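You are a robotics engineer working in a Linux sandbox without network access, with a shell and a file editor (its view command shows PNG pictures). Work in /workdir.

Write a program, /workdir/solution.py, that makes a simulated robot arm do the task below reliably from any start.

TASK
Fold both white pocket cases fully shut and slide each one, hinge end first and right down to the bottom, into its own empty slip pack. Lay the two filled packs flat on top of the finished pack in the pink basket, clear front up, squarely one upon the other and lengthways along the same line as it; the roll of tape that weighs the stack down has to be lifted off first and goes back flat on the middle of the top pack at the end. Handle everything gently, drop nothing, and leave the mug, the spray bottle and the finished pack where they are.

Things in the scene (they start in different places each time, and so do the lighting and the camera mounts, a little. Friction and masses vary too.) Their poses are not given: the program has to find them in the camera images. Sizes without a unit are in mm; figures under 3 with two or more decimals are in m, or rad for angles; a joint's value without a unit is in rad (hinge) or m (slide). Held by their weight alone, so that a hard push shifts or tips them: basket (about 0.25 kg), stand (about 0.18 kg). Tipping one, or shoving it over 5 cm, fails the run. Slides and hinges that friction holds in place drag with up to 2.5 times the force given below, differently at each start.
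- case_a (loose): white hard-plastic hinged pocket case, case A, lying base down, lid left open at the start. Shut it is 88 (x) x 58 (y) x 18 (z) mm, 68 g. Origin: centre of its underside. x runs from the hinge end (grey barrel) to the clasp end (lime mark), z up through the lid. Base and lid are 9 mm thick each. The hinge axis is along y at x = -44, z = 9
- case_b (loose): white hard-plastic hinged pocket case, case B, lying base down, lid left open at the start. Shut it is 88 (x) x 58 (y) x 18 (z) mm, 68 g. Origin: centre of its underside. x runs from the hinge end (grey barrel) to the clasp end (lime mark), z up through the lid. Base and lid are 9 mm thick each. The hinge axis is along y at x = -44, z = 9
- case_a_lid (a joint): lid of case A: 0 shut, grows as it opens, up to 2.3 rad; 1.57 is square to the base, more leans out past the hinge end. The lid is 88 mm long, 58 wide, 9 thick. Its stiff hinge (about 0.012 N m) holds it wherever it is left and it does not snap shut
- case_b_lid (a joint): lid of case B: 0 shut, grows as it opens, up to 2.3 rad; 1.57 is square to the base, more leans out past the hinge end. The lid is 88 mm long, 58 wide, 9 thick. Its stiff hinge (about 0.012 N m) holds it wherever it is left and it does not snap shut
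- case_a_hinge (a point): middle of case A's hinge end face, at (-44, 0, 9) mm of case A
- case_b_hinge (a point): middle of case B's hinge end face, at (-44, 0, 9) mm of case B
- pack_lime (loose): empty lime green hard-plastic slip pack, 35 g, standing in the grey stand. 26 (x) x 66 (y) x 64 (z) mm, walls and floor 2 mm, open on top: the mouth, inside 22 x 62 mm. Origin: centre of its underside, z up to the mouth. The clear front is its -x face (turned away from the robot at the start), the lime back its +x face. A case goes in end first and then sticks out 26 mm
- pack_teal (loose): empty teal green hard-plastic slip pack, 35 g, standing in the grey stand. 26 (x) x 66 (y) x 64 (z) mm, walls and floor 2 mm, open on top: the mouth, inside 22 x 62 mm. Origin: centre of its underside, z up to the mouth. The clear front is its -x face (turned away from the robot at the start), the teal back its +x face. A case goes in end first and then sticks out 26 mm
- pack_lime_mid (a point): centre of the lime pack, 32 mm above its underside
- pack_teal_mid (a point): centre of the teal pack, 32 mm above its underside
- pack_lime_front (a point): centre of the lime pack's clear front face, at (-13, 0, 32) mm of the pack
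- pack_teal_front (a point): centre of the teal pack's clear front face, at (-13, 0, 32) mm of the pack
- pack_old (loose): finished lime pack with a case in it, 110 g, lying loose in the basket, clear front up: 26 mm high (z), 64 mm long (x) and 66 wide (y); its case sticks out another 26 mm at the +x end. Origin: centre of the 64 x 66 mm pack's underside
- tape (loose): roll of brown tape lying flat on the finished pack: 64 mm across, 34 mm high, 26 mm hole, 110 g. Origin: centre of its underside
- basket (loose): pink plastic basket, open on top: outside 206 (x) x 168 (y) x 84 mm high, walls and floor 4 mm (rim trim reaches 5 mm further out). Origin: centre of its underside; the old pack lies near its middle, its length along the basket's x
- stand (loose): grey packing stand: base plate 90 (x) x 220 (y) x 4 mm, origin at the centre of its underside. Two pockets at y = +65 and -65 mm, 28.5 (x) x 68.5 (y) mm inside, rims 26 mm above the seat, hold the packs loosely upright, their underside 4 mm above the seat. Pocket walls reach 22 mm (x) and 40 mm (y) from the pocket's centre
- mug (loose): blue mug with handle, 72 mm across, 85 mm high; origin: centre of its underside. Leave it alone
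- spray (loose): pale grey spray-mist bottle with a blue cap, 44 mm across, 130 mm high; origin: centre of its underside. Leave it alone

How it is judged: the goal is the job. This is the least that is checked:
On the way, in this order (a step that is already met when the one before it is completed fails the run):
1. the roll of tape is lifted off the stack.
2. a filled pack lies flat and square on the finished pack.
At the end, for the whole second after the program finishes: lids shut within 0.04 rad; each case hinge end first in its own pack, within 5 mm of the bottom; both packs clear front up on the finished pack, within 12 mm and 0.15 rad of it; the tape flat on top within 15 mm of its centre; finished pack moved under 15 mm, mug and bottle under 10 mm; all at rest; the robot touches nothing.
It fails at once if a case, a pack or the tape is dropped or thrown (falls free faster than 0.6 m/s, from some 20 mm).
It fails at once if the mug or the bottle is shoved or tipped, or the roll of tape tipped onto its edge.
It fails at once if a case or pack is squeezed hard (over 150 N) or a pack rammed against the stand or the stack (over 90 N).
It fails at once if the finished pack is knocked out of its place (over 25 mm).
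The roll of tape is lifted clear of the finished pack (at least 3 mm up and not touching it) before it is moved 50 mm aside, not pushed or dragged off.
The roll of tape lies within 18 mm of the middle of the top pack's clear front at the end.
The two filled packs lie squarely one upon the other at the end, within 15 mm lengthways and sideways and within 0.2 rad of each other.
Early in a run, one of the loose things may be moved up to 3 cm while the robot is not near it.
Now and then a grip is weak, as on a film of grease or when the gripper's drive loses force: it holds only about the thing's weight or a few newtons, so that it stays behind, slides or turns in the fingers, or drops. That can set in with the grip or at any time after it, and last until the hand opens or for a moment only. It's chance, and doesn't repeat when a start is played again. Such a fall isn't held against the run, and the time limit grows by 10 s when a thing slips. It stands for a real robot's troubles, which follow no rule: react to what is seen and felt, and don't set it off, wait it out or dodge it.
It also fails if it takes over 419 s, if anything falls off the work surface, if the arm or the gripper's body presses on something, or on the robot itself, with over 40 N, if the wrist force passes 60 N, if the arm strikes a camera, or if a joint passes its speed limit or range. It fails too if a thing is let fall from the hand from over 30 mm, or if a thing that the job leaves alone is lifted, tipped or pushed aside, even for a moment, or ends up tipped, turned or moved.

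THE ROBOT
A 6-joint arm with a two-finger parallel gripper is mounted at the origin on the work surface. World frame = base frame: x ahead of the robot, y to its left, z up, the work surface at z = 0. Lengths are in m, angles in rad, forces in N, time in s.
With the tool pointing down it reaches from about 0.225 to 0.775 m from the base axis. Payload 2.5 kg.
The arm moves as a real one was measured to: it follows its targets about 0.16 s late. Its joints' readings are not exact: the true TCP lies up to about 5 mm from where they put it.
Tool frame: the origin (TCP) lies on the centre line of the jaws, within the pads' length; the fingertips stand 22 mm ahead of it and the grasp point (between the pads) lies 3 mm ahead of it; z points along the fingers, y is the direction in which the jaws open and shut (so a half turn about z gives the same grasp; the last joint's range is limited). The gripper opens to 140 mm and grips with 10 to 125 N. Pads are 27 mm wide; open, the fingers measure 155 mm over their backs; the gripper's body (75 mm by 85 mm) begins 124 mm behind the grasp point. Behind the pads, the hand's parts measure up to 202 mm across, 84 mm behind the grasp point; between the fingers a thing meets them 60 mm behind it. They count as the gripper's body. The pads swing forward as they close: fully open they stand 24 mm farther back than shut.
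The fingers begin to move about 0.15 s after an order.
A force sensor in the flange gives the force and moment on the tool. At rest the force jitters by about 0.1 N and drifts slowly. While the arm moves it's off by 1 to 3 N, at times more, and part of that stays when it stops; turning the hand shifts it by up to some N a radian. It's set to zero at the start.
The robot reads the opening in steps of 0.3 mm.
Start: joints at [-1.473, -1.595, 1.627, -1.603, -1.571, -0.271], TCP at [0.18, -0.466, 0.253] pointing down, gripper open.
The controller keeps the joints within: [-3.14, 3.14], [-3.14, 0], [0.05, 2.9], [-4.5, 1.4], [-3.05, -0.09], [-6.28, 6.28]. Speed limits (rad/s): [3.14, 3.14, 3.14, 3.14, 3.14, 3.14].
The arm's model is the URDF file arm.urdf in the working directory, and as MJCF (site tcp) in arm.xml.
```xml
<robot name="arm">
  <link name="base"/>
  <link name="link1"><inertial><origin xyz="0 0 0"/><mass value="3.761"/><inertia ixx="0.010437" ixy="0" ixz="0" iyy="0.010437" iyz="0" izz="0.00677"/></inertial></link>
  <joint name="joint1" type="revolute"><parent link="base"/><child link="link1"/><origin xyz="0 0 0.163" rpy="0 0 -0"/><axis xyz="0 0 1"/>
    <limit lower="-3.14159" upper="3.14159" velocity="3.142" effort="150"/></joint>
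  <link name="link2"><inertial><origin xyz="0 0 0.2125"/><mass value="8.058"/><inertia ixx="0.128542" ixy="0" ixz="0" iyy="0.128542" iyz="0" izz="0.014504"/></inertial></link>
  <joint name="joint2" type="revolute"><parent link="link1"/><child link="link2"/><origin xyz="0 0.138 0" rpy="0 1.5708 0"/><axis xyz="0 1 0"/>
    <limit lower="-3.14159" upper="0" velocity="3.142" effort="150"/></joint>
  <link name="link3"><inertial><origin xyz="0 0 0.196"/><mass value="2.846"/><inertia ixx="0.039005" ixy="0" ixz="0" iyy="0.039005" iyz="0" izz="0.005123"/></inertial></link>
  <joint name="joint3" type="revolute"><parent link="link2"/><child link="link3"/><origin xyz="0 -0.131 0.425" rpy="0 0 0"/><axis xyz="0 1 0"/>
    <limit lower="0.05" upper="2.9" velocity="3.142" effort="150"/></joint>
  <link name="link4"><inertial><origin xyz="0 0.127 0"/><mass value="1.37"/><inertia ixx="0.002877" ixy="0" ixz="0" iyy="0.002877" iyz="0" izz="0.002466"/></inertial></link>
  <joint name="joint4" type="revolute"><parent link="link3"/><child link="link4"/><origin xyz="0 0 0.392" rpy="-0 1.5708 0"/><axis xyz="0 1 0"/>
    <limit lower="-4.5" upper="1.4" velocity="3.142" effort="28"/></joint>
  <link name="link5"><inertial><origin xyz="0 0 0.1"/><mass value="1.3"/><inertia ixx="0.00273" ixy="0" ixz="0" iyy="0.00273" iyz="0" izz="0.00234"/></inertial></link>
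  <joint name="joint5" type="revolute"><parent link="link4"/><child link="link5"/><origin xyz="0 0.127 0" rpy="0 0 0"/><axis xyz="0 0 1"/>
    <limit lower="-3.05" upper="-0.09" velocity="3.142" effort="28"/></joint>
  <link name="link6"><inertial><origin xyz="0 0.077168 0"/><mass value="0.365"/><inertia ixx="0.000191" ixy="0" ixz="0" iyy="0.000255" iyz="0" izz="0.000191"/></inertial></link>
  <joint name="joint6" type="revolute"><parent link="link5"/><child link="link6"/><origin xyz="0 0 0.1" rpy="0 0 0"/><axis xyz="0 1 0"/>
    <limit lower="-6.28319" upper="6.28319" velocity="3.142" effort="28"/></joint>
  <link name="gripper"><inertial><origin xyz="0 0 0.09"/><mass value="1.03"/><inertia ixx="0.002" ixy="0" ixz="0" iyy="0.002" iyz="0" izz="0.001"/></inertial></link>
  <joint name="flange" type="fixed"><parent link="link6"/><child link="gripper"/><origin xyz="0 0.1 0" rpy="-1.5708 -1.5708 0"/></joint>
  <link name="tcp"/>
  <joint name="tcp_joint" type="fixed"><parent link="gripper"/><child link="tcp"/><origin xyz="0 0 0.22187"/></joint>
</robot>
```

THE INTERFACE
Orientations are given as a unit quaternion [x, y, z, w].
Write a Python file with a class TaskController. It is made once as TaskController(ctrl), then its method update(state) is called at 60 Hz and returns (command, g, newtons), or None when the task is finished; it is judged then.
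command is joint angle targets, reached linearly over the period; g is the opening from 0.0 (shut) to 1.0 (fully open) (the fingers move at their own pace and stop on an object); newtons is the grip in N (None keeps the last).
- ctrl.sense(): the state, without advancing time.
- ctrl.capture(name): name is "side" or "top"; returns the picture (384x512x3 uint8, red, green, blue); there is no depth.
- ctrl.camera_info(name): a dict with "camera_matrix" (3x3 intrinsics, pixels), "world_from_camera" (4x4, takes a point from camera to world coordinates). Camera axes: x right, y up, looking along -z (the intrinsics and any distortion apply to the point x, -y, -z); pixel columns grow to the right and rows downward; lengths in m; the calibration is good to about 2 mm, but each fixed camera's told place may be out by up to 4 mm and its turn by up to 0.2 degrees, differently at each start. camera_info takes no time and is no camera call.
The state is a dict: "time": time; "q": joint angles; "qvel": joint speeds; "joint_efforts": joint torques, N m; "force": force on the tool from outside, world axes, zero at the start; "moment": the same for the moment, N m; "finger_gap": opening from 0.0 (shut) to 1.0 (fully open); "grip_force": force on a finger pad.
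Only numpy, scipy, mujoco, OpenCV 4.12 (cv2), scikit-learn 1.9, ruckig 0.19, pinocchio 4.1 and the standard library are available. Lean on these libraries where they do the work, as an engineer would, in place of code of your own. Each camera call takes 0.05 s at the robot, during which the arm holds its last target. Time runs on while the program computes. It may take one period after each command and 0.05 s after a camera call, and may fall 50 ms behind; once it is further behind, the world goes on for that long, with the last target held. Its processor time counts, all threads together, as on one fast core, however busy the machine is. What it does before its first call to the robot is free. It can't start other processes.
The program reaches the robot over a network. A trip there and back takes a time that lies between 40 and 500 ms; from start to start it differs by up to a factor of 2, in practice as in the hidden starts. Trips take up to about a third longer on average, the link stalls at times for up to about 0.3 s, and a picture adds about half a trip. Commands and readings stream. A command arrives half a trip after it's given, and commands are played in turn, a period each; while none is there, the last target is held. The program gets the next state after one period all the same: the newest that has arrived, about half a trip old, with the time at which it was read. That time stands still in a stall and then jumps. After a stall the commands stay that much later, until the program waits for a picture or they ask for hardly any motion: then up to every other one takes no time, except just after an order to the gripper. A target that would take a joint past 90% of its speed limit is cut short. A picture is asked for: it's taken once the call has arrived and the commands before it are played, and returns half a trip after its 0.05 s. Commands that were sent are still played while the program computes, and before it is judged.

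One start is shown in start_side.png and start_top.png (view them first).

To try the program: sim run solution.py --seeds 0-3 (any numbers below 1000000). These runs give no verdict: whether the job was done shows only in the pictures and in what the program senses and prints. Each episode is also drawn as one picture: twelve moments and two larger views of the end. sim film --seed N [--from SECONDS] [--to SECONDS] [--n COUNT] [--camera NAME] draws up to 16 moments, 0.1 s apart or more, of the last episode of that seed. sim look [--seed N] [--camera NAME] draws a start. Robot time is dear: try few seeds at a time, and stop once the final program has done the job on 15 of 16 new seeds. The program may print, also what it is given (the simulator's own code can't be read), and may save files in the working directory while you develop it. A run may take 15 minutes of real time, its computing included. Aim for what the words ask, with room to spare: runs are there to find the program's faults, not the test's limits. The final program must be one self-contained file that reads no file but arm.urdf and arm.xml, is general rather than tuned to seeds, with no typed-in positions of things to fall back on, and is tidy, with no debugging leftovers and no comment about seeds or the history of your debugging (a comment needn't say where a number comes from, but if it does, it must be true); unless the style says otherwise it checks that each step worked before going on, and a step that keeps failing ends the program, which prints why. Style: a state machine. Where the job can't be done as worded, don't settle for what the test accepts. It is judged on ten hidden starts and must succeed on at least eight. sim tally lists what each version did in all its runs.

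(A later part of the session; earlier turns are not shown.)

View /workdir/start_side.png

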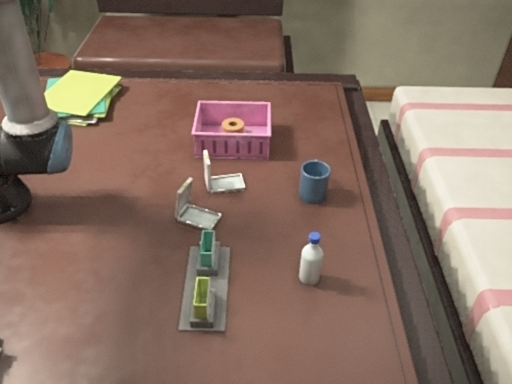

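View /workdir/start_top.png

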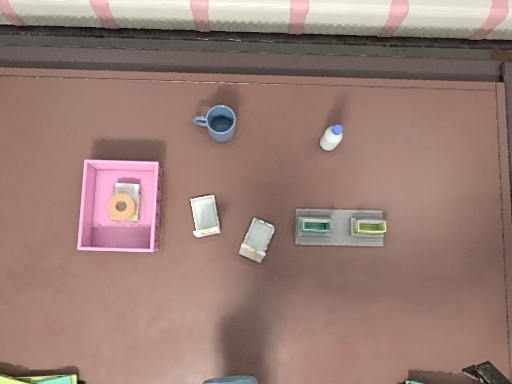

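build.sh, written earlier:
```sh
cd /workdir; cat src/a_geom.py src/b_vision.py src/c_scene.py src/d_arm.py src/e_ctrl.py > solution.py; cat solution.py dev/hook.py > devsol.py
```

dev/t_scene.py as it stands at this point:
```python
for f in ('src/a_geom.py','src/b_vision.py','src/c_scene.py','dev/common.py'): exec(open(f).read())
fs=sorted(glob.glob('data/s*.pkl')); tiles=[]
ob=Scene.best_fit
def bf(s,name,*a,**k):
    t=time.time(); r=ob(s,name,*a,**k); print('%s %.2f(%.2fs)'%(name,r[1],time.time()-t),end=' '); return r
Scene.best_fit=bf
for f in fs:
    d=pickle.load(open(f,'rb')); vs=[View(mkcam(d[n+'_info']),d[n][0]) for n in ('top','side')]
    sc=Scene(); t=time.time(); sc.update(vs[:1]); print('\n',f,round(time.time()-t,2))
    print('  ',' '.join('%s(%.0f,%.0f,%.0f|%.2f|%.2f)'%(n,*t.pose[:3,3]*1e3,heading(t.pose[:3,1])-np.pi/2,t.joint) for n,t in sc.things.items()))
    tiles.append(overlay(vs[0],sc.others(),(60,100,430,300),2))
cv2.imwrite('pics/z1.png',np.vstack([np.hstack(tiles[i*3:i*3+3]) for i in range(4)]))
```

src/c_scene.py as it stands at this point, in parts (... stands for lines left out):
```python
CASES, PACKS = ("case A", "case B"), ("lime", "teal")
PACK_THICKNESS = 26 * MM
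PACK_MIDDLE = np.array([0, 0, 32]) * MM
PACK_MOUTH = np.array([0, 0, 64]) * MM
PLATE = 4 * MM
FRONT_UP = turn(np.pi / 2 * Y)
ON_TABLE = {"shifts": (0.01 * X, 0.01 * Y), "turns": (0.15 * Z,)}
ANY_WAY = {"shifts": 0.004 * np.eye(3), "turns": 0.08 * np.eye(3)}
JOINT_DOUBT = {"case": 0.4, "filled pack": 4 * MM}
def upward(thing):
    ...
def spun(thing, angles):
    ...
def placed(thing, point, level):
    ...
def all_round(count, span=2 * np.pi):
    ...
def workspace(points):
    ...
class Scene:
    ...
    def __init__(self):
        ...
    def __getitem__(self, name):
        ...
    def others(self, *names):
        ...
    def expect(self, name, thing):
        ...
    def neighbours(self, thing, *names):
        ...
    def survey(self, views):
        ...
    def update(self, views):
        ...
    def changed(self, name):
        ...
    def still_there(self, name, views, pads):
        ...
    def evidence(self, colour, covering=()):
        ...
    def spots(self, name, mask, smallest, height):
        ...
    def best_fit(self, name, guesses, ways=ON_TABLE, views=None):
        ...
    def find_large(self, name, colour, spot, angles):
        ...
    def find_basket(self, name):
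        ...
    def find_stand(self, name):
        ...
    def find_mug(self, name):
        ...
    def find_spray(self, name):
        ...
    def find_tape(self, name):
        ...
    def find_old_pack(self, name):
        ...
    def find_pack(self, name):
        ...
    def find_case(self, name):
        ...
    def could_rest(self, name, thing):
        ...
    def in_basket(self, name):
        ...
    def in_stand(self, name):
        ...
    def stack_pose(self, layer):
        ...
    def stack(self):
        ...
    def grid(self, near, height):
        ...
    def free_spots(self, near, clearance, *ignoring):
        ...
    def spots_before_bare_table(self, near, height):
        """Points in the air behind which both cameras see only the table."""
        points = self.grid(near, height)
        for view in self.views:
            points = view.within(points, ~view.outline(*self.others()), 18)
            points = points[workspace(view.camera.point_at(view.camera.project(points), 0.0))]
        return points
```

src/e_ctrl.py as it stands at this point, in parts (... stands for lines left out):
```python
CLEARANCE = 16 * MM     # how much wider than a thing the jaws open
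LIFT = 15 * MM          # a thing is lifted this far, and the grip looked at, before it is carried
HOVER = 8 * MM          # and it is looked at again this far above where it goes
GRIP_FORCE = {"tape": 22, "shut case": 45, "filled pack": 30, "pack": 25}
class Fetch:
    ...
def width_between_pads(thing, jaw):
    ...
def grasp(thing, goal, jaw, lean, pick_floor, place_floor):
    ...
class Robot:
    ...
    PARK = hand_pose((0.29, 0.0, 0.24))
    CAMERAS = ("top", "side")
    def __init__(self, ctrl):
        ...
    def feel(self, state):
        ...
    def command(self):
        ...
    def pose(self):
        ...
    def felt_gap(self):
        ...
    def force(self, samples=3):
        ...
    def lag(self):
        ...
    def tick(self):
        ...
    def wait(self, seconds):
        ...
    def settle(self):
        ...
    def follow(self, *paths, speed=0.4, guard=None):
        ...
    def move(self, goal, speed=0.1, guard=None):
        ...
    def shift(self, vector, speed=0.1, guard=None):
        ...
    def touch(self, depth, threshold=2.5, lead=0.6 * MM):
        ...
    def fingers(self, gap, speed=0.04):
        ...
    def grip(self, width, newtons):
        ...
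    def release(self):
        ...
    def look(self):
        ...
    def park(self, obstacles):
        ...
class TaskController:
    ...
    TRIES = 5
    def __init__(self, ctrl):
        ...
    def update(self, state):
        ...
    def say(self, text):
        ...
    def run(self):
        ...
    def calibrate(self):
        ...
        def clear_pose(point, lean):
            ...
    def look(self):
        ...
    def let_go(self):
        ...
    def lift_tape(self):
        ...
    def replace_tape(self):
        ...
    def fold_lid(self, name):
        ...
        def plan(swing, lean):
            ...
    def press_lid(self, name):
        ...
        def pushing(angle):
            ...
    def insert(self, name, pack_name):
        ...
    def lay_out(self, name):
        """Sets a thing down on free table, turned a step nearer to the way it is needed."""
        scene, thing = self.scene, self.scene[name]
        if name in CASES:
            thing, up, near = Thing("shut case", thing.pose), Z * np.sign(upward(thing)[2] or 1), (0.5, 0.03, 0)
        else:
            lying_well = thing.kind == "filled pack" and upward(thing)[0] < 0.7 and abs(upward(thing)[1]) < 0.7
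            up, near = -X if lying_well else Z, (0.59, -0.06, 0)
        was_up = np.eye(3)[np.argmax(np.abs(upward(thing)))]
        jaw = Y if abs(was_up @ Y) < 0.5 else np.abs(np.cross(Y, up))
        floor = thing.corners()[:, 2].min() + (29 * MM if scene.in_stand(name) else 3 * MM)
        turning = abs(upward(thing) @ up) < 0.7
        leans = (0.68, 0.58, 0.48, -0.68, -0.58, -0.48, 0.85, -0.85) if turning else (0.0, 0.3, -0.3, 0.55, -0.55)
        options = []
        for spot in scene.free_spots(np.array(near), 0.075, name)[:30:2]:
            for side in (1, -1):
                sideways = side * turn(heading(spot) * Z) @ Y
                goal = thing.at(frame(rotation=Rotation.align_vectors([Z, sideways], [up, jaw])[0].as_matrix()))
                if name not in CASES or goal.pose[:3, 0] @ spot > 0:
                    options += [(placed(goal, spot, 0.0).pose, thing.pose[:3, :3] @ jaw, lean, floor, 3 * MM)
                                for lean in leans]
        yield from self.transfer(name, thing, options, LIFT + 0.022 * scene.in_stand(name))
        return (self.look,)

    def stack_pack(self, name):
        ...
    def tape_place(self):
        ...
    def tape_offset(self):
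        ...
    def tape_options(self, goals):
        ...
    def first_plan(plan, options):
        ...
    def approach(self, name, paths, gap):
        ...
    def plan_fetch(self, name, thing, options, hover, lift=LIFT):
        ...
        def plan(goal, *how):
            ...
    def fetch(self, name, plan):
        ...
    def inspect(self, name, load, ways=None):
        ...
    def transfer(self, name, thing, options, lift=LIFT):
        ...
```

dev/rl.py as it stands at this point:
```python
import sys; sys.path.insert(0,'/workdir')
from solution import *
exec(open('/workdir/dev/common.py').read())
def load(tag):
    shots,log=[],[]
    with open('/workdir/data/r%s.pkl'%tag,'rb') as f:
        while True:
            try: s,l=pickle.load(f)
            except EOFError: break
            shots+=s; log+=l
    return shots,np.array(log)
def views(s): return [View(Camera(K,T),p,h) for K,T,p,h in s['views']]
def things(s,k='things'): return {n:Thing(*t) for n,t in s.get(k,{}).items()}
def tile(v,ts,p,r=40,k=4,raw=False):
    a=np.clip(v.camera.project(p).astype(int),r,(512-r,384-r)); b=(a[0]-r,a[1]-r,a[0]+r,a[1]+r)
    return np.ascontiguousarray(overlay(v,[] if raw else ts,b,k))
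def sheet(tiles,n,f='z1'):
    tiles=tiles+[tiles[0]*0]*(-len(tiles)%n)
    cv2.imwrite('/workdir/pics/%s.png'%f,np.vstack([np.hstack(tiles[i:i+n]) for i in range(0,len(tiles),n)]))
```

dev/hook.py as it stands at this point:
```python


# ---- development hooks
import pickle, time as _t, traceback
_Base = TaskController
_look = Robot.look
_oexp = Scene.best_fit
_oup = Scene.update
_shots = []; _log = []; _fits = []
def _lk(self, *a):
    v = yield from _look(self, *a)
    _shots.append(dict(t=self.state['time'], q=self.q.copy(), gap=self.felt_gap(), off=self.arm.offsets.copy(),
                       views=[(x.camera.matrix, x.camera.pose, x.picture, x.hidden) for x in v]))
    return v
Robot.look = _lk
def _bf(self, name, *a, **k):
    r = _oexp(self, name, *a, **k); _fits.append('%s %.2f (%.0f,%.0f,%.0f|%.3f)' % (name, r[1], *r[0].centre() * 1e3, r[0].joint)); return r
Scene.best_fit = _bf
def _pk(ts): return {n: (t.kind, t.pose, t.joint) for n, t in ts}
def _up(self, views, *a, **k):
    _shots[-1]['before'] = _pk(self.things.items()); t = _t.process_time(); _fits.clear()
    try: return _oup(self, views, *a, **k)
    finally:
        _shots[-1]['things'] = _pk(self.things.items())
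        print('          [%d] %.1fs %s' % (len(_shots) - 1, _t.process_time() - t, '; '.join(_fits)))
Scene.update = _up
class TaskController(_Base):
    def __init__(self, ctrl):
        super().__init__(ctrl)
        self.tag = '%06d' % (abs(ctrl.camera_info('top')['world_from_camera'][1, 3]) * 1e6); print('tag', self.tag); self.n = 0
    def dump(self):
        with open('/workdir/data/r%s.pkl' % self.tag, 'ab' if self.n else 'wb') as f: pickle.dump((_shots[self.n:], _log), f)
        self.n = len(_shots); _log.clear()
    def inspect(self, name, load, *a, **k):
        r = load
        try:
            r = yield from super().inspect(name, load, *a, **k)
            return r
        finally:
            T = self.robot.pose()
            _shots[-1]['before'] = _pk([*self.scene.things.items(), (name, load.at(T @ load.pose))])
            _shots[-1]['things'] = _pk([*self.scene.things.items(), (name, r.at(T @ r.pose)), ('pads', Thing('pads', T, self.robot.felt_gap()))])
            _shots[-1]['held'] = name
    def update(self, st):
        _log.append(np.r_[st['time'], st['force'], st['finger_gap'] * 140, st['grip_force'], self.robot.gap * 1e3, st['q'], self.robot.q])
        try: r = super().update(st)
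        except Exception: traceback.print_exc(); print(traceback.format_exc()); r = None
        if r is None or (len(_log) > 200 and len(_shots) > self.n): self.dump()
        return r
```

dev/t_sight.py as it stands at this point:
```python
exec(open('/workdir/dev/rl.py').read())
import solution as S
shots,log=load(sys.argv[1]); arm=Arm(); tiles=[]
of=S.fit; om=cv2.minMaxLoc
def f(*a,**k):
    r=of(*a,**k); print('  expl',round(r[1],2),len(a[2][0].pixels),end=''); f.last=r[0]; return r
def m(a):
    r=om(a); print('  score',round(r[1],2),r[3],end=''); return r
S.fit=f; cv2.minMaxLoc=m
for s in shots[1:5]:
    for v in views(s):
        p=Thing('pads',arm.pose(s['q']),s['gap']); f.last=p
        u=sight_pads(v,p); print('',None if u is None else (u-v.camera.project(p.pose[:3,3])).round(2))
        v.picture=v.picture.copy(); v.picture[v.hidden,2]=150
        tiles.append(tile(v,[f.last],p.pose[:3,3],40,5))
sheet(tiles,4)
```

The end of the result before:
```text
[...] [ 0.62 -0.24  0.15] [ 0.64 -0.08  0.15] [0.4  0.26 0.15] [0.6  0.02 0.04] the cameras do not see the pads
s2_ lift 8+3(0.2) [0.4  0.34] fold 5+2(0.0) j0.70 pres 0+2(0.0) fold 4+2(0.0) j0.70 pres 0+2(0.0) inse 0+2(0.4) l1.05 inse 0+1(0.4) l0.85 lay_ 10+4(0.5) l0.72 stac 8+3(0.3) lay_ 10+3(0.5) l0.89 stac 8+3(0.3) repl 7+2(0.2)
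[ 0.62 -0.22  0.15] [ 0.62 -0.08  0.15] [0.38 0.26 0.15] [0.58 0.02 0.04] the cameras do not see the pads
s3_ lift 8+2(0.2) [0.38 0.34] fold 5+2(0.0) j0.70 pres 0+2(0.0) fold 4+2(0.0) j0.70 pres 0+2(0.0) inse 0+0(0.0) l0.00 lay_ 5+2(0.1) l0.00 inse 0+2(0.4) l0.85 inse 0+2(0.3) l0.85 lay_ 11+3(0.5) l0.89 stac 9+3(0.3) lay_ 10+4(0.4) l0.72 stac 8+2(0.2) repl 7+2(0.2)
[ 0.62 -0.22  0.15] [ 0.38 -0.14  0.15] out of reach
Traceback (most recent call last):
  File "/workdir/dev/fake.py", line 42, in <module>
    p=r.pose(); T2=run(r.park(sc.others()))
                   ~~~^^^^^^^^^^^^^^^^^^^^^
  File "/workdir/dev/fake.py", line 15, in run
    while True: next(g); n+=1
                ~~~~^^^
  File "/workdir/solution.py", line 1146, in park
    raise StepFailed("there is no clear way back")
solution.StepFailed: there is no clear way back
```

```bash
cd /workdir; python - <<'E'
exec(open('dev/ed.py').read())
sub('c_scene.py','''        points = self.grid(near, height)
''','''        points = self.grid(near, height)
        points = points[np.linalg.norm(points[:, :2], axis=1) > 0.49]
''')
between('e_ctrl.py','''        options = []
        for spot in scene.free_spots(np.array(near)''','        yield from self.transfer(name, thing, options, LIFT +','''        goals = []
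        for spot, side in product(scene.free_spots(np.array(near), 0.075, name)[:30:2], (1, -1)):
            sideways = side * turn(heading(spot) * Z) @ Y
            rotation = Rotation.align_vectors([Z, sideways], [up, jaw])[0].as_matrix()
            if name not in CASES or rotation[:, 0] @ spot > 0:
                goals.append(placed(thing.at(frame(rotation=rotation)), spot, 0.0).pose)
        goals.sort(key=lambda goal: np.linalg.norm(turn_vector(goal[:3, :3] @ thing.pose[:3, :3].T)) > 2.3)
        options = [(goal, thing.pose[:3, :3] @ jaw, lean, floor, 3 * MM) for goal in goals for lean in leans]
''')
E
sh build.sh; OMP_NUM_THREADS=1 python dev/fake.py | cut -c1-330; time sim run devsol.py --seeds 1
```

```text
[ 0.62 -0.22  0.15] [ 0.66 -0.04  0.15] [ 0.66 -0.04  0.15] [ 0.6  -0.02  0.04] the cameras do not see the pads
s0_ lift 8+2(0.3) [0.38 0.28] fold 5+2(0.0) j0.70 pres 0+2(0.0) fold 5+2(0.1) j0.70 pres 0+2(0.0) inse 0+2(0.4) l0.85 inse 0+2(0.6) l0.85 lay_ 10+3(0.2) l0.89 stac 9+4(0.3) lay_ 11+3(0.2) l0.89 stac 9+4(0.3) repl 7+2(0.2)
[ 0.44 -0.26  0.15] [ 0.62 -0.08  0.15] [ 0.62 -0.08  0.15] [0.42 0.   0.04] the cameras do not see the pads
s10 lift 8+3(0.3) [0.38 0.44] fold 5+2(0.0) j0.70 pres 0+2(0.0) fold 4+2(0.1) j0.70 pres 0+2(0.0) inse 0+2(0.4) l0.85 inse 0+2(0.4) l0.85 lay_ 10+3(0.2) l0.89 stac 9+3(0.3) lay_ 11+3(0.2) l0.89 stac 9+3(0.3) repl 7+2(0.2)
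[ 0.62 -0.24  0.15] [ 0.64 -0.08  0.15] [0.42 0.26 0.15] [0.62 0.02 0.04] the cameras do not see the pads
s11 lift 8+2(0.2) [0.4 0.3] fold 5+2(0.0) j0.70 pres 0+2(0.0) fold 5+2(0.0) j0.70 pres 0+2(0.0) inse 0+1(0.4) l0.85 inse 0+1(0.5) l0.85 lay_ 9+3(0.2) l0.89 stac 9+4(0.3) lay_ 10+3(0.1) l0.89 stac 9+4(0.3) repl 7+2(0.2)
[ 0.44 -0.28  0.15] [ 0.64 -0.08  0.15] [ 0.64 -0.08  0.15] [0.4  0.   0.04] the cameras do not see the pads
s1_ lift 8+2(0.3) [0.38 0.3 ] fold 5+2(0.0) j0.70 pres 0+2(0.0) fold 4+2(0.0) j0.70 pres 0+2(0.0) inse 0+2(0.4) l0.85 inse 0+1(0.4) l0.85 lay_ 9+3(0.1) l0.89 stac 10+4(0.3) lay_ 10+3(0.2) l0.89 stac 9+4(0.4) repl 7+2(0.3)
[ 0.62 -0.24  0.15] [ 0.64 -0.08  0.15] [ 0.64 -0.08  0.15] [0.6  0.02 0.04] the cameras do not see the pads
s2_ lift 8+3(0.3) [0.4  0.34] fold 5+2(0.1) j0.70 pres 0+2(0.0) fold 4+2(0.1) j0.70 pres 0+2(0.0) inse 0+2(0.4) l1.05 inse 0+1(0.3) l0.85 lay_ 9+3(0.1) l0.89 stac 9+3(0.2) lay_ 10+3(0.2) l0.89 stac 8+3(0.3) repl 7+2(0.2)
[ 0.62 -0.22  0.15] [ 0.62 -0.08  0.15] [ 0.66 -0.06  0.15] [0.58 0.02 0.04] the cameras do not see the pads
s3_ lift 8+2(0.3) [0.38 0.34] fold 5+2(0.0) j0.70 pres 0+2(0.0) fold 4+2(0.0) j0.70 pres 0+2(0.0) inse 0+0(0.0) l0.00 lay_ 5+2(0.1) l0.00 inse 0+2(0.5) l0.85 inse 0+2(0.4) l0.85 lay_ 11+3(0.3) l0.89 stac 9+3(0.3) lay_ 10+3(0.2) l0.89 stac 8+3(0.3) repl 7+2(0.2)
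[ 0.62 -0.22  0.15] [ 0.66 -0.08  0.15] [ 0.66 -0.08  0.15] [0.38 0.06 0.04] the cameras do not see the pads
s4_ lift 9+3(0.3) [0.4  0.44] fold 5+2(0.1) j0.70 pres 0+2(0.0) fold 4+2(0.0) j0.70 pres 0+2(0.0) inse 0+2(0.5) l0.85 inse 0+2(0.4) l0.85 lay_ 12+3(0.3) l0.89 stac 9+4(0.3) lay_ 10+3(0.2) l0.89 stac 9+4(0.3) repl 9+3(0.2)
[ 0.62 -0.28  0.15] [ 0.64 -0.06  0.15] [ 0.64 -0.06  0.15] [0.5  0.02 0.04] the cameras do not see the pads
s5_ lift 8+2(0.3) [0.38 0.3 ] fold 4+2(0.1) j0.70 pres 0+2(0.0) fold 4+2(0.1) j0.70 pres 0+2(0.0) inse 0+1(0.4) l0.85 inse 0+1(0.7) l0.85 lay_ 9+3(0.2) l0.89 stac 10+4(0.4) lay_ 10+3(0.2) l0.89 stac 9+4(0.4) repl 7+2(0.2)
[ 0.44 -0.26  0.15] [ 0.62 -0.06  0.15] [ 0.64 -0.04  0.15] [ 0.38 -0.02  0.04] the cameras do not see the pads
s6_ lift 9+3(0.3) [0.38 0.44] fold 4+2(0.1) j0.70 pres 0+2(0.0) fold 4+2(0.1) j0.70 pres 0+2(0.0) inse 0+1(0.4) l0.85 inse 0+1(0.5) l0.85 lay_ 9+3(0.1) l0.89 stac 9+4(0.3) lay_ 10+3(0.2) l0.89 stac 9+4(0.4) repl 9+3(0.2)
[ 0.44 -0.26  0.15] [ 0.6  -0.08  0.15] [ 0.62 -0.06  0.15] [0.58 0.04 0.04] the cameras do not see the pads
s7_ lift 8+2(0.2) [0.38 0.3 ] fold 4+2(0.0) j0.70 pres 0+2(0.0) fold 4+2(0.0) j0.70 pres 0+2(0.0) inse 0+2(0.3) l0.85 inse 0+2(0.3) l0.85 lay_ 10+3(0.1) l0.89 stac 10+4(0.2) lay_ 11+3(0.1) l0.89 stac 9+4(0.3) repl 7+2(0.2)
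[ 0.64 -0.26  0.15] [ 0.66 -0.08  0.15] [ 0.66 -0.08  0.15] [0.6  0.   0.04] the cameras do not see the pads
s8_ lift 8+2(0.2) [0.38 0.28] fold 5+2(0.0) j0.70 pres 0+2(0.0) fold 4+2(0.0) j0.70 pres 0+2(0.0) inse 0+2(0.4) l0.85 inse 0+2(0.4) l0.85 lay_ 10+3(0.2) l0.89 stac 9+4(0.3) lay_ 11+3(0.3) l0.99 stac 9+4(0.3) repl 7+2(0.2)
[ 0.62 -0.28  0.15] [ 0.66 -0.06  0.15] [0.42 0.26 0.15] [0.42 0.04 0.04] the cameras do not see the pads
s9_ lift 8+2(0.2) [0.4 0.3] fold 5+2(0.0) j0.70 pres 0+2(0.0) fold 4+2(0.0) j0.70 pres 0+2(0.0) inse 0+1(0.2) l0.85 inse 0+1(0.5) l0.95 lay_ 9+3(0.1) l0.89 stac 9+4(0.2) lay_ 10+3(0.1) l0.89 stac 9+4(0.2) repl 7+2(0.1)
seed 1: stopped at 245.82 s: the program stopped with an error, or used up its computing time (245.82 s, 15.17 s of it while the program computed)
  peaks (forces smoothed over 0.04 s; joint_speed as a share of its limit): {'wrist_N': 7.48, 'joint_speed': 0.48}
  printed:
    Traceback (most recent call last):
      File "/workdir/devsol.py", line 1540, in update
        if r is None or (len(_log) > 200 and len(_shots) > self.n): self.dump()
                                                                    ~~~~~~~~~^^
      File "/workdir/devsol.py", line 1524, in dump
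        with open('/workdir/data/r%s.pkl' % self.tag, 'ab' if self.n else 'wb') as f: pickle.dump((_shots[self.n:], _log), f)
                                                                                      ~~~~~~~~~~~^^^^^^^^^^^^^^^^^^^^^^^^^^^^
    OSError: [Errno 27] File too large
    tag 005715
       0.0 s  calibrate
              [0] 3.6s basket 0.60 (556,319,60|0.000); stand 0.30 (550,-257,11|0.000); old 0.54 (561,318,17|0.002); lime 0.74 (557,-196,36|0.000); teal 0.76 (544,-321,36|0.000); tape 0.65 (556,315,47|0.000); case A 0.76 (462,-15,27|1.832); case B 0.79 (527,118,28|1.733)
      21.9 s  7 sightings agree to 0.1 pixels
              [5] 3.4s basket 0.59 (560,311,60|0.000); stand 0.62 (552,-266,11|0.000); old 0.47 (566,310,17|-0.001); lime 0.73 (557,-200,36|0.000); teal 0.73 (546,-330,36|0.000); tape 0.72 (559,305,47|0.000); case A 0.68 (466,-23,27|1.859); case B 0.69 (524,93,28|1.772)
      25.4 s  lift tape
              still 0.88 [-0.3 -1.2  0. ]
      34.9 s  in hand 0.84 [-0.5 -1.8 -2.2] [-0.001  0.01   0.   ] [0, 769] 22 N 64.0
      39.2 s  in hand 0.76 [ 2.7  2.6 -2. ] [ 0.007 -0.064 -0.   ] [264, 788] 22 N 64.0
      44.6 s  set down True -2.7 mm
              [9] 2.1s basket 0.67 (560,311,60|0.000); stand 0.69 (552,-266,11|0.000); old 0.71 (565,310,17|0.001); lime 0.73 (557,-200,36|0.000); teal 0.72 (546,-330,36|0.000); tape 0.80 (378,297,17|0.000); case A 0.68 (466,-23,27|1.858)
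      48.9 s  fold lid case A
              still 0.69 [-0.1  0.   0. ]
              [11] 0.3s case A 0.80 (489,-30,23|0.694)
      62.1 s  press lid case A
              still 0.70 [-0.5 -0.2  0. ]
      71.3 s  lid is down to -0.1 mm
              [13] 1.2s stand 0.70 (552,-266,11|0.000); lime 0.73 (557,-200,36|0.000); teal 0.73 (546,-330,36|0.000); case A 0.90 (494,-32,9|-0.020)
      74.5 s  fold lid case B
              still 0.70 [-0.1 -0.   0. ]
              [15] 0.9s stand 0.70 (552,-266,11|0.000); lime 0.73 (557,-200,36|0.000); teal 0.72 (546,-330,36|0.000); case B 0.81 (544,88,23|0.709)
      87.2 s  press lid case B
              still 0.83 [-1.2 -1.6  0. ]
      96.7 s  lid is down to 0.0 mm
              [17] 1.4s stand 0.69 (552,-266,11|0.000); lime 0.73 (557,-200,36|0.000); teal 0.73 (546,-330,36|0.000); case B 0.90 (550,87,9|-0.016)
     100.2 s  insert case A lime
              still 0.91 [ 0.1 -0.2  0. ]
     109.2 s  in hand 0.89 [-0.2 -0.1 -1.8] [0.005 0.015 0.   ] [1741, 1514] 45 N 55.5
     114.5 s  in hand 0.81 [-0.8 -0.5 -1.5] [-0.001 -0.015 -0.   ] [930, 1547] 45 N 55.5
     115.0 s  case was 1.6 mm off
     116.1 s  in hand 0.82 [-0.1  0.   0.2] [-0.    -0.004 -0.   ] [903, 1547] 45 N 55.5
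     116.7 s  case was 0.3 mm off
     125.8 s  bottom True -0.4 mm
              [22] 1.1s stand 0.68 (552,-266,11|0.000); lime 0.72 (556,-200,43|-0.000); teal 0.72 (546,-330,36|0.000)
     130.3 s  insert case B teal
              still 0.89 [-0.1 -0.4  0. ]
     140.1 s  in hand 0.88 [-0.4 -0.4 -1.7] [0.002 0.012 0.   ] [1692, 1345] 45 N 55.5
     146.3 s  in hand 0.80 [-1.   0.1 -0.8] [-0.    -0.005 -0.   ] [1028, 1829] 45 N 55.5
     146.9 s  case was 1.2 mm off
     148.0 s  in hand 0.80 [-0.1  0.4 -0.2] [-0.    -0.003  0.   ] [1003, 1829] 45 N 55.5
     148.6 s  case was 0.4 mm off
     157.5 s  bottom True -0.4 mm
              [27] 1.2s stand 0.71 (552,-266,11|0.000); lime 0.73 (556,-200,43|-0.001); teal 0.74 (546,-330,43|0.000)
     162.0 s  lay out lime
              still 0.70 [-0.1 -0.4  0. ]
     171.7 s  in hand 0.65 [ 1.7  0.  -0.5] [-0.001 -0.016  0.   ] [1014, 1466] 30 N 64.8
     177.2 s  in hand 0.80 [ 0.1 -0.6 -4.1] [ 0.003  0.027 -0.   ] [1366, 1614] 30 N 64.8
     181.6 s  set down True -2.2 mm
              [31] 1.2s stand 0.70 (552,-266,11|0.000); lime 0.73 (579,-60,13|0.001); teal 0.74 (546,-330,43|0.000)
     186.5 s  stack pack lime
              still 0.81 [ 0.  -3.6  0. ]
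     194.9 s  in hand 0.77 [-0.1 -5.4  0.9] [-0.    -0.004  0.   ] [0, 1471] 30 N 64.8
     201.1 s  in hand 0.87 [ 0.1 -6.2 -2.8] [-0.004  0.051  0.   ] [116, 1072] 31 N 64.8
     204.3 s  set down True 0.5 mm
              [35] 1.6s basket 0.75 (560,311,60|0.000); lime 0.78 (566,310,43|0.001)
     210.4 s  lay out teal
              still 0.61 [-1.1  0.4  0. ]
     221.8 s  in hand 0.57 [ 0.3 -0.9  0.2] [ 0.     0.005 -0.   ] [1100, 1690] 30 N 64.8
     227.4 s  in hand 0.74 [ 1.   0.4 -3.4] [ 0.001  0.007 -0.   ] [1364, 1612] 30 N 64.8
     232.0 s  set down True -2.7 mm
              [39] 0.5s stand 0.70 (552,-265,11|0.000); teal 0.70 (579,-61,13|0.000)
     237.0 s  stack pack teal
              still 0.75 [-0.  -2.8  0. ]
     245.0 s  in hand 0.69 [-0.3 -5.5  0.6] [-0.001 -0.009  0.   ] [0, 1472] 31 N 64.8
seed 1 drawn, picture: /workdir/pics/film_17_1.png
1 run

real	6m21.944s
user	0m0.026s
sys	0m0.011s
```

```bash
cd /workdir; python - <<'E'
s=open('dev/rl.py').read().replace("except EOFError","except (EOFError,pickle.UnpicklingError)")
s=s.replace("""    with open('/workdir/data/r%s.pkl'%tag,'rb') as f:""","""    for fn in sorted(glob.glob('/workdir/data/r%s*.pkl'%tag)):
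      with open(fn,'rb') as f:""")
open('dev/rl.py','w').write(s)
s=open('dev/hook.py').read().replace("""open('/workdir/data/r%s.pkl' % self.tag, 'ab' if self.n else 'wb')""","""open('/workdir/data/r%s_%03d.pkl' % (self.tag, self.n), 'wb')""")
s=s.replace("print('tag', self.tag); self.n = 0","print('tag', self.tag); self.n = 0\n        import glob\n        for f in glob.glob('/workdir/data/r%s*' % self.tag): os.remove(f)")
open('dev/hook.py','w').write(s)
E
cat > dev/show.py <<'E'
exec(open('/workdir/dev/rl.py').read())
shots,log=load(sys.argv[1]); tiles=[]
for a in sys.argv[2:]:
    i,_,n=a.partition(':'); s=shots[int(i)]; ts=things(s) or things(shots[int(i)-1]); n=n or s['held']
    n={'A':'case A','B':'case B'}.get(n,n)
    for v in views(s):
        tiles+= [tile(v,[],ts[n].centre(),36,5),tile(v,list(ts.values()),ts[n].centre(),36,5)]
        cv2.putText(tiles[-2],a,(4,20),0,.7,(0,255,255),2)
sheet(tiles,4)
E
python dev/show.py 005715 7 8 30 31:lime 33 34
```

View /workdir/pics/z1.png

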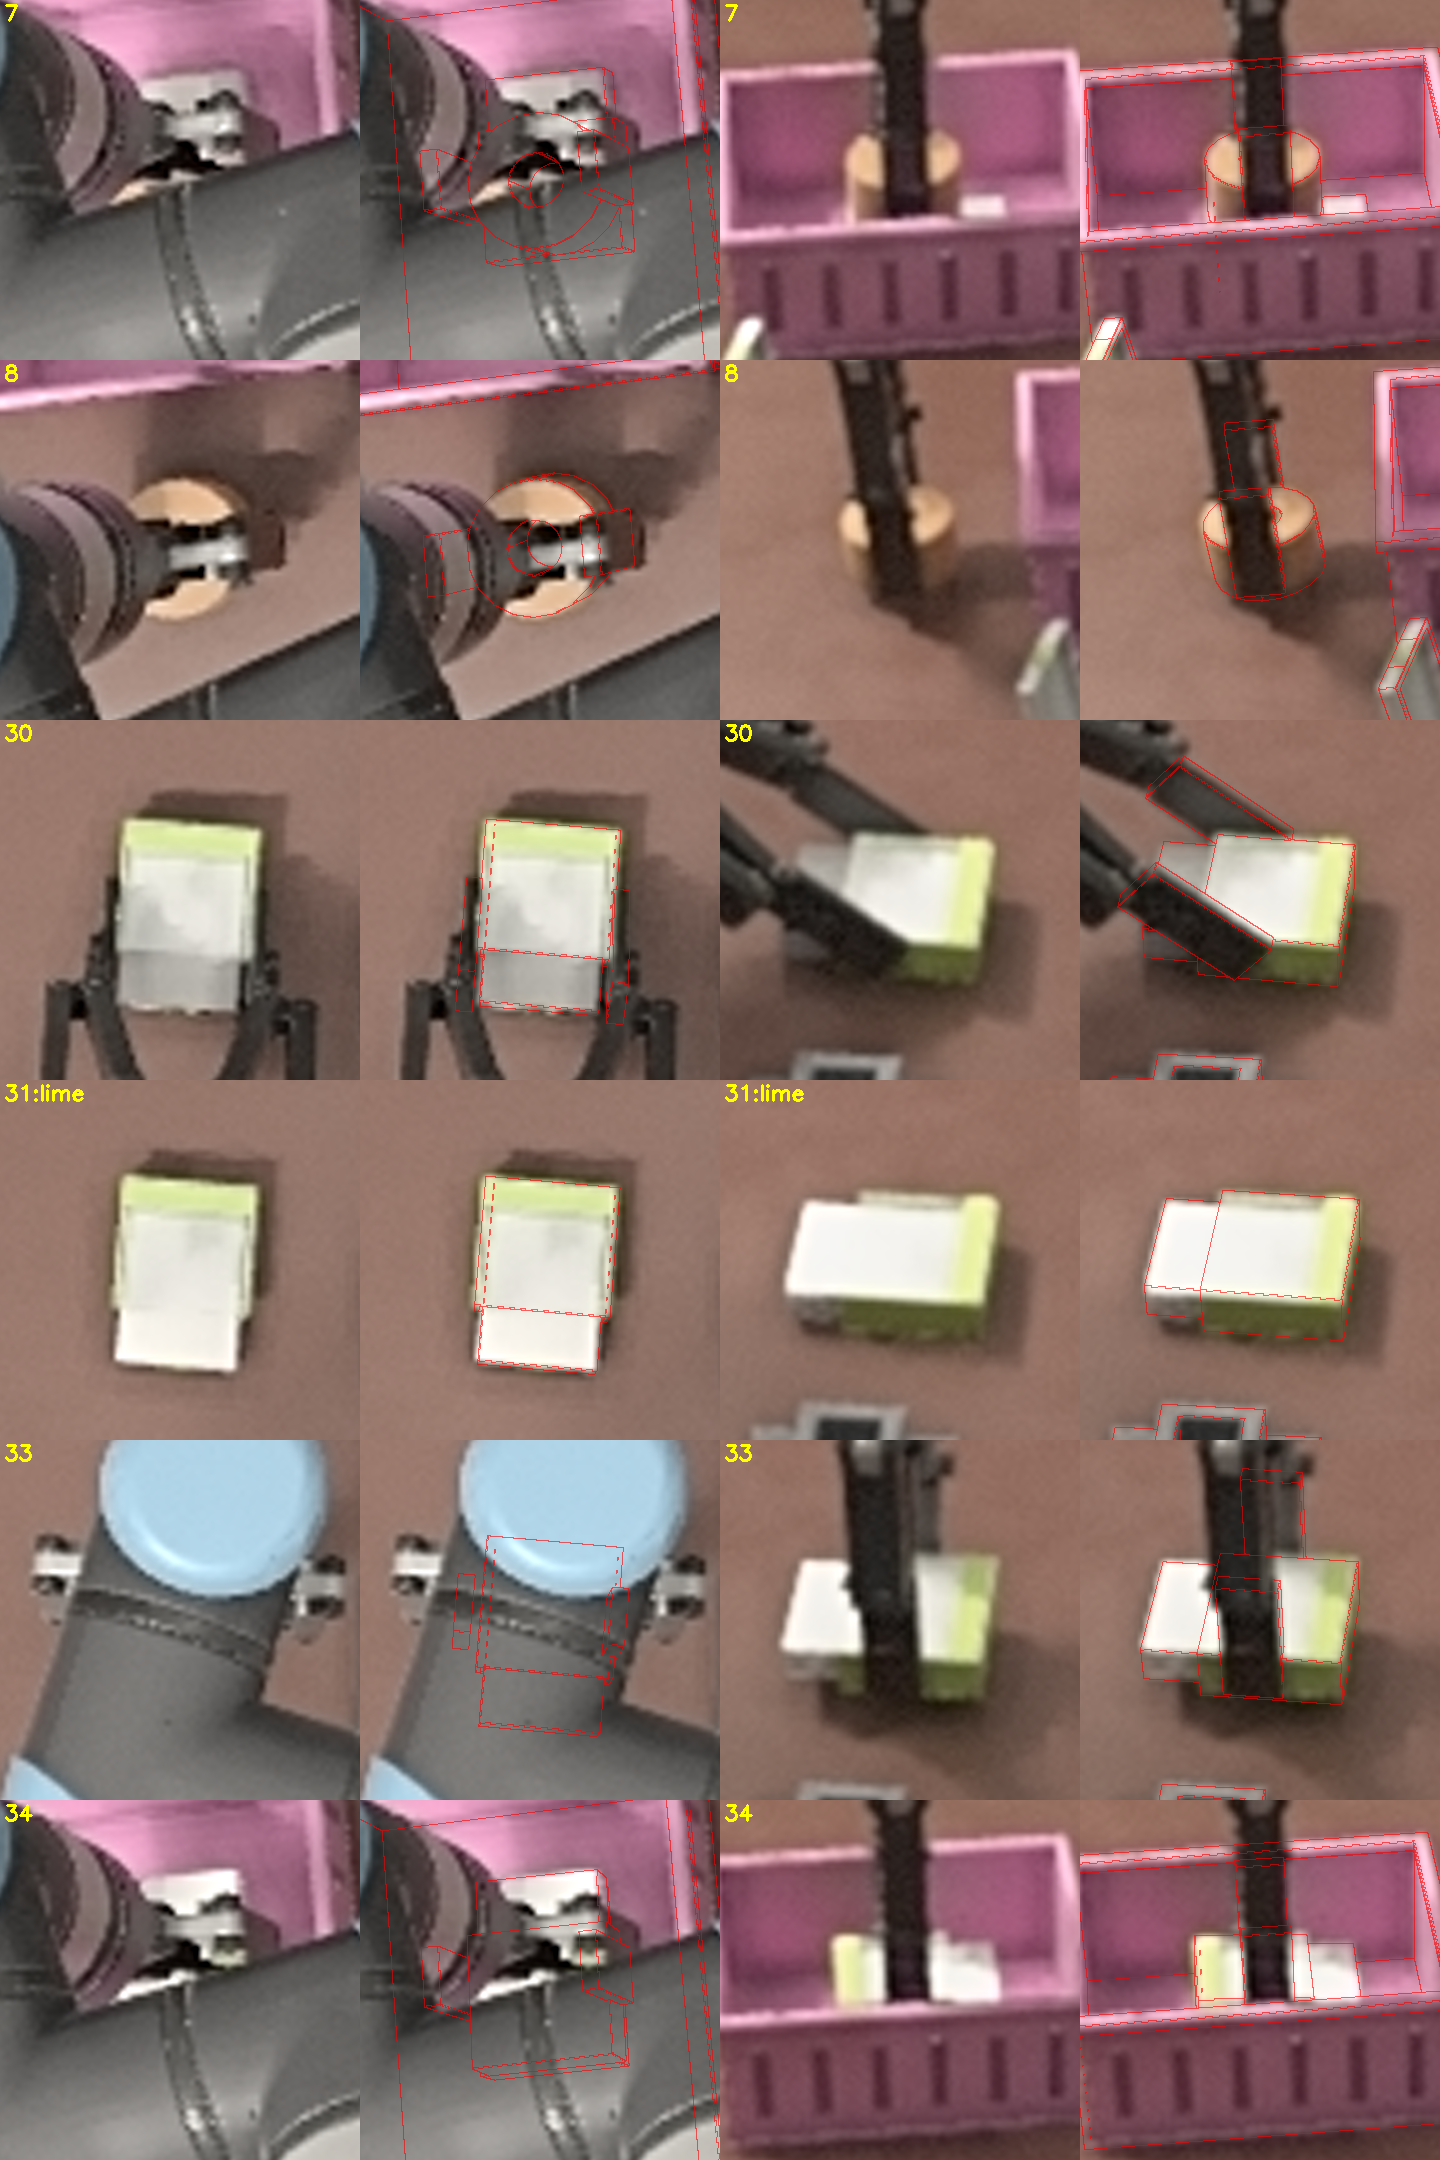

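```bash
cd /workdir; cat > dev/raw.py <<'E'
exec(open('/workdir/dev/rl.py').read())
shots,log=load(sys.argv[1]); tiles=[]
for a in sys.argv[2:]:
    i,_,n=a.partition(':'); s=shots[int(i)]; ts=things(s) or things(shots[int(i)-1]); n=n or s['held']
    n={'A':'case A','B':'case B'}.get(n,n)
    for v in views(s):
        tiles+= [tile(v,[],ts[n].centre(),30,7)]
        cv2.putText(tiles[-1],a,(4,20),0,.7,(0,255,255),2)
sheet(tiles,4)
E
python dev/raw.py 005715 13:A 17:B 21 22:lime 35:lime 39:teal 19 9:old
```

View /workdir/pics/z1.png

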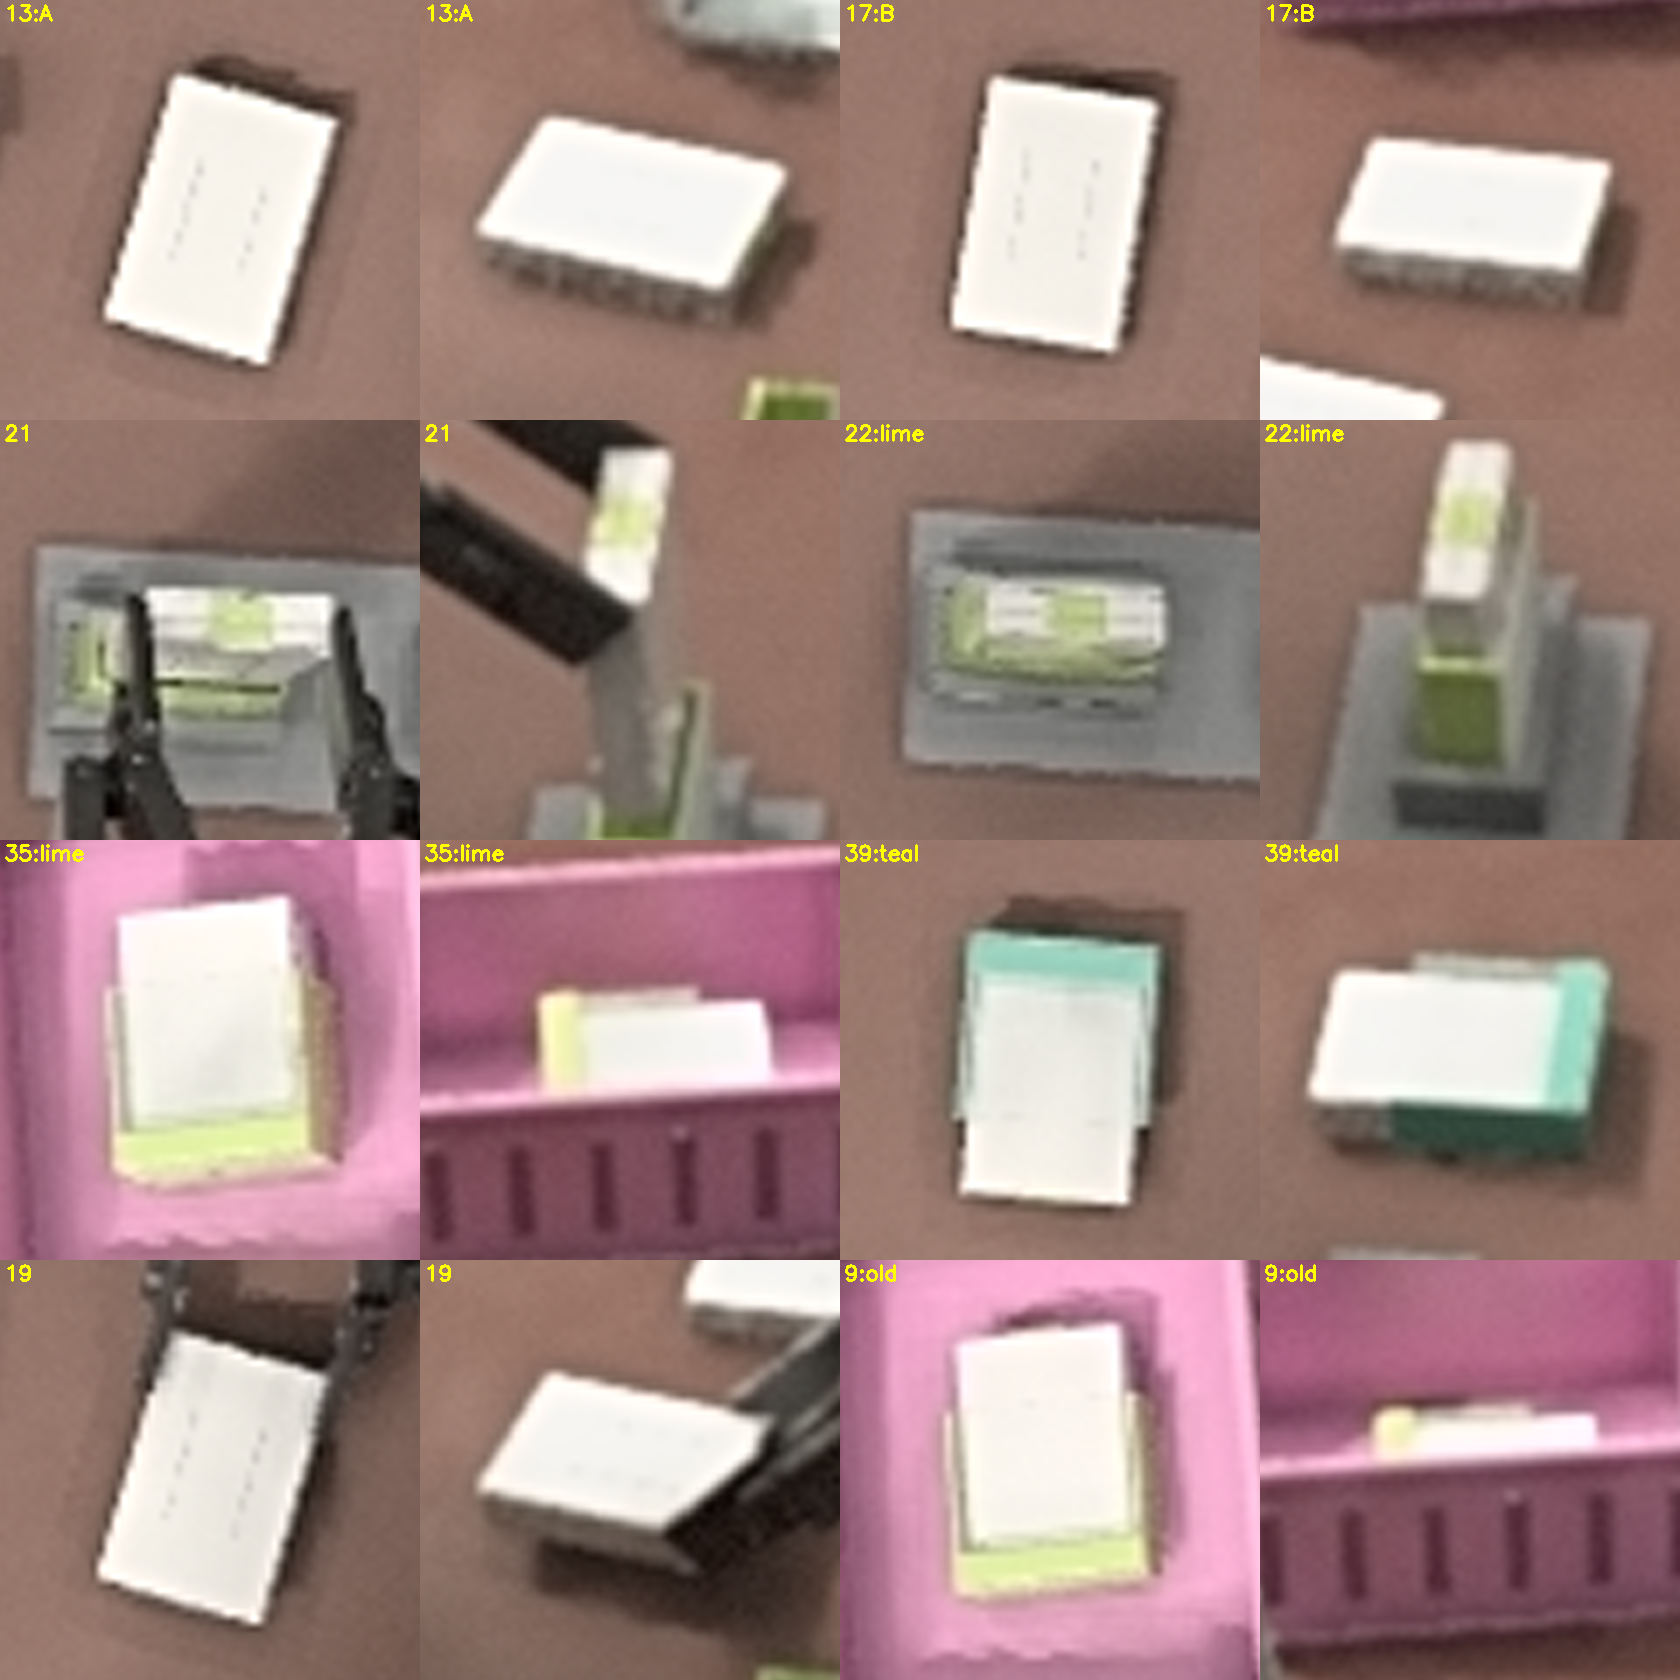

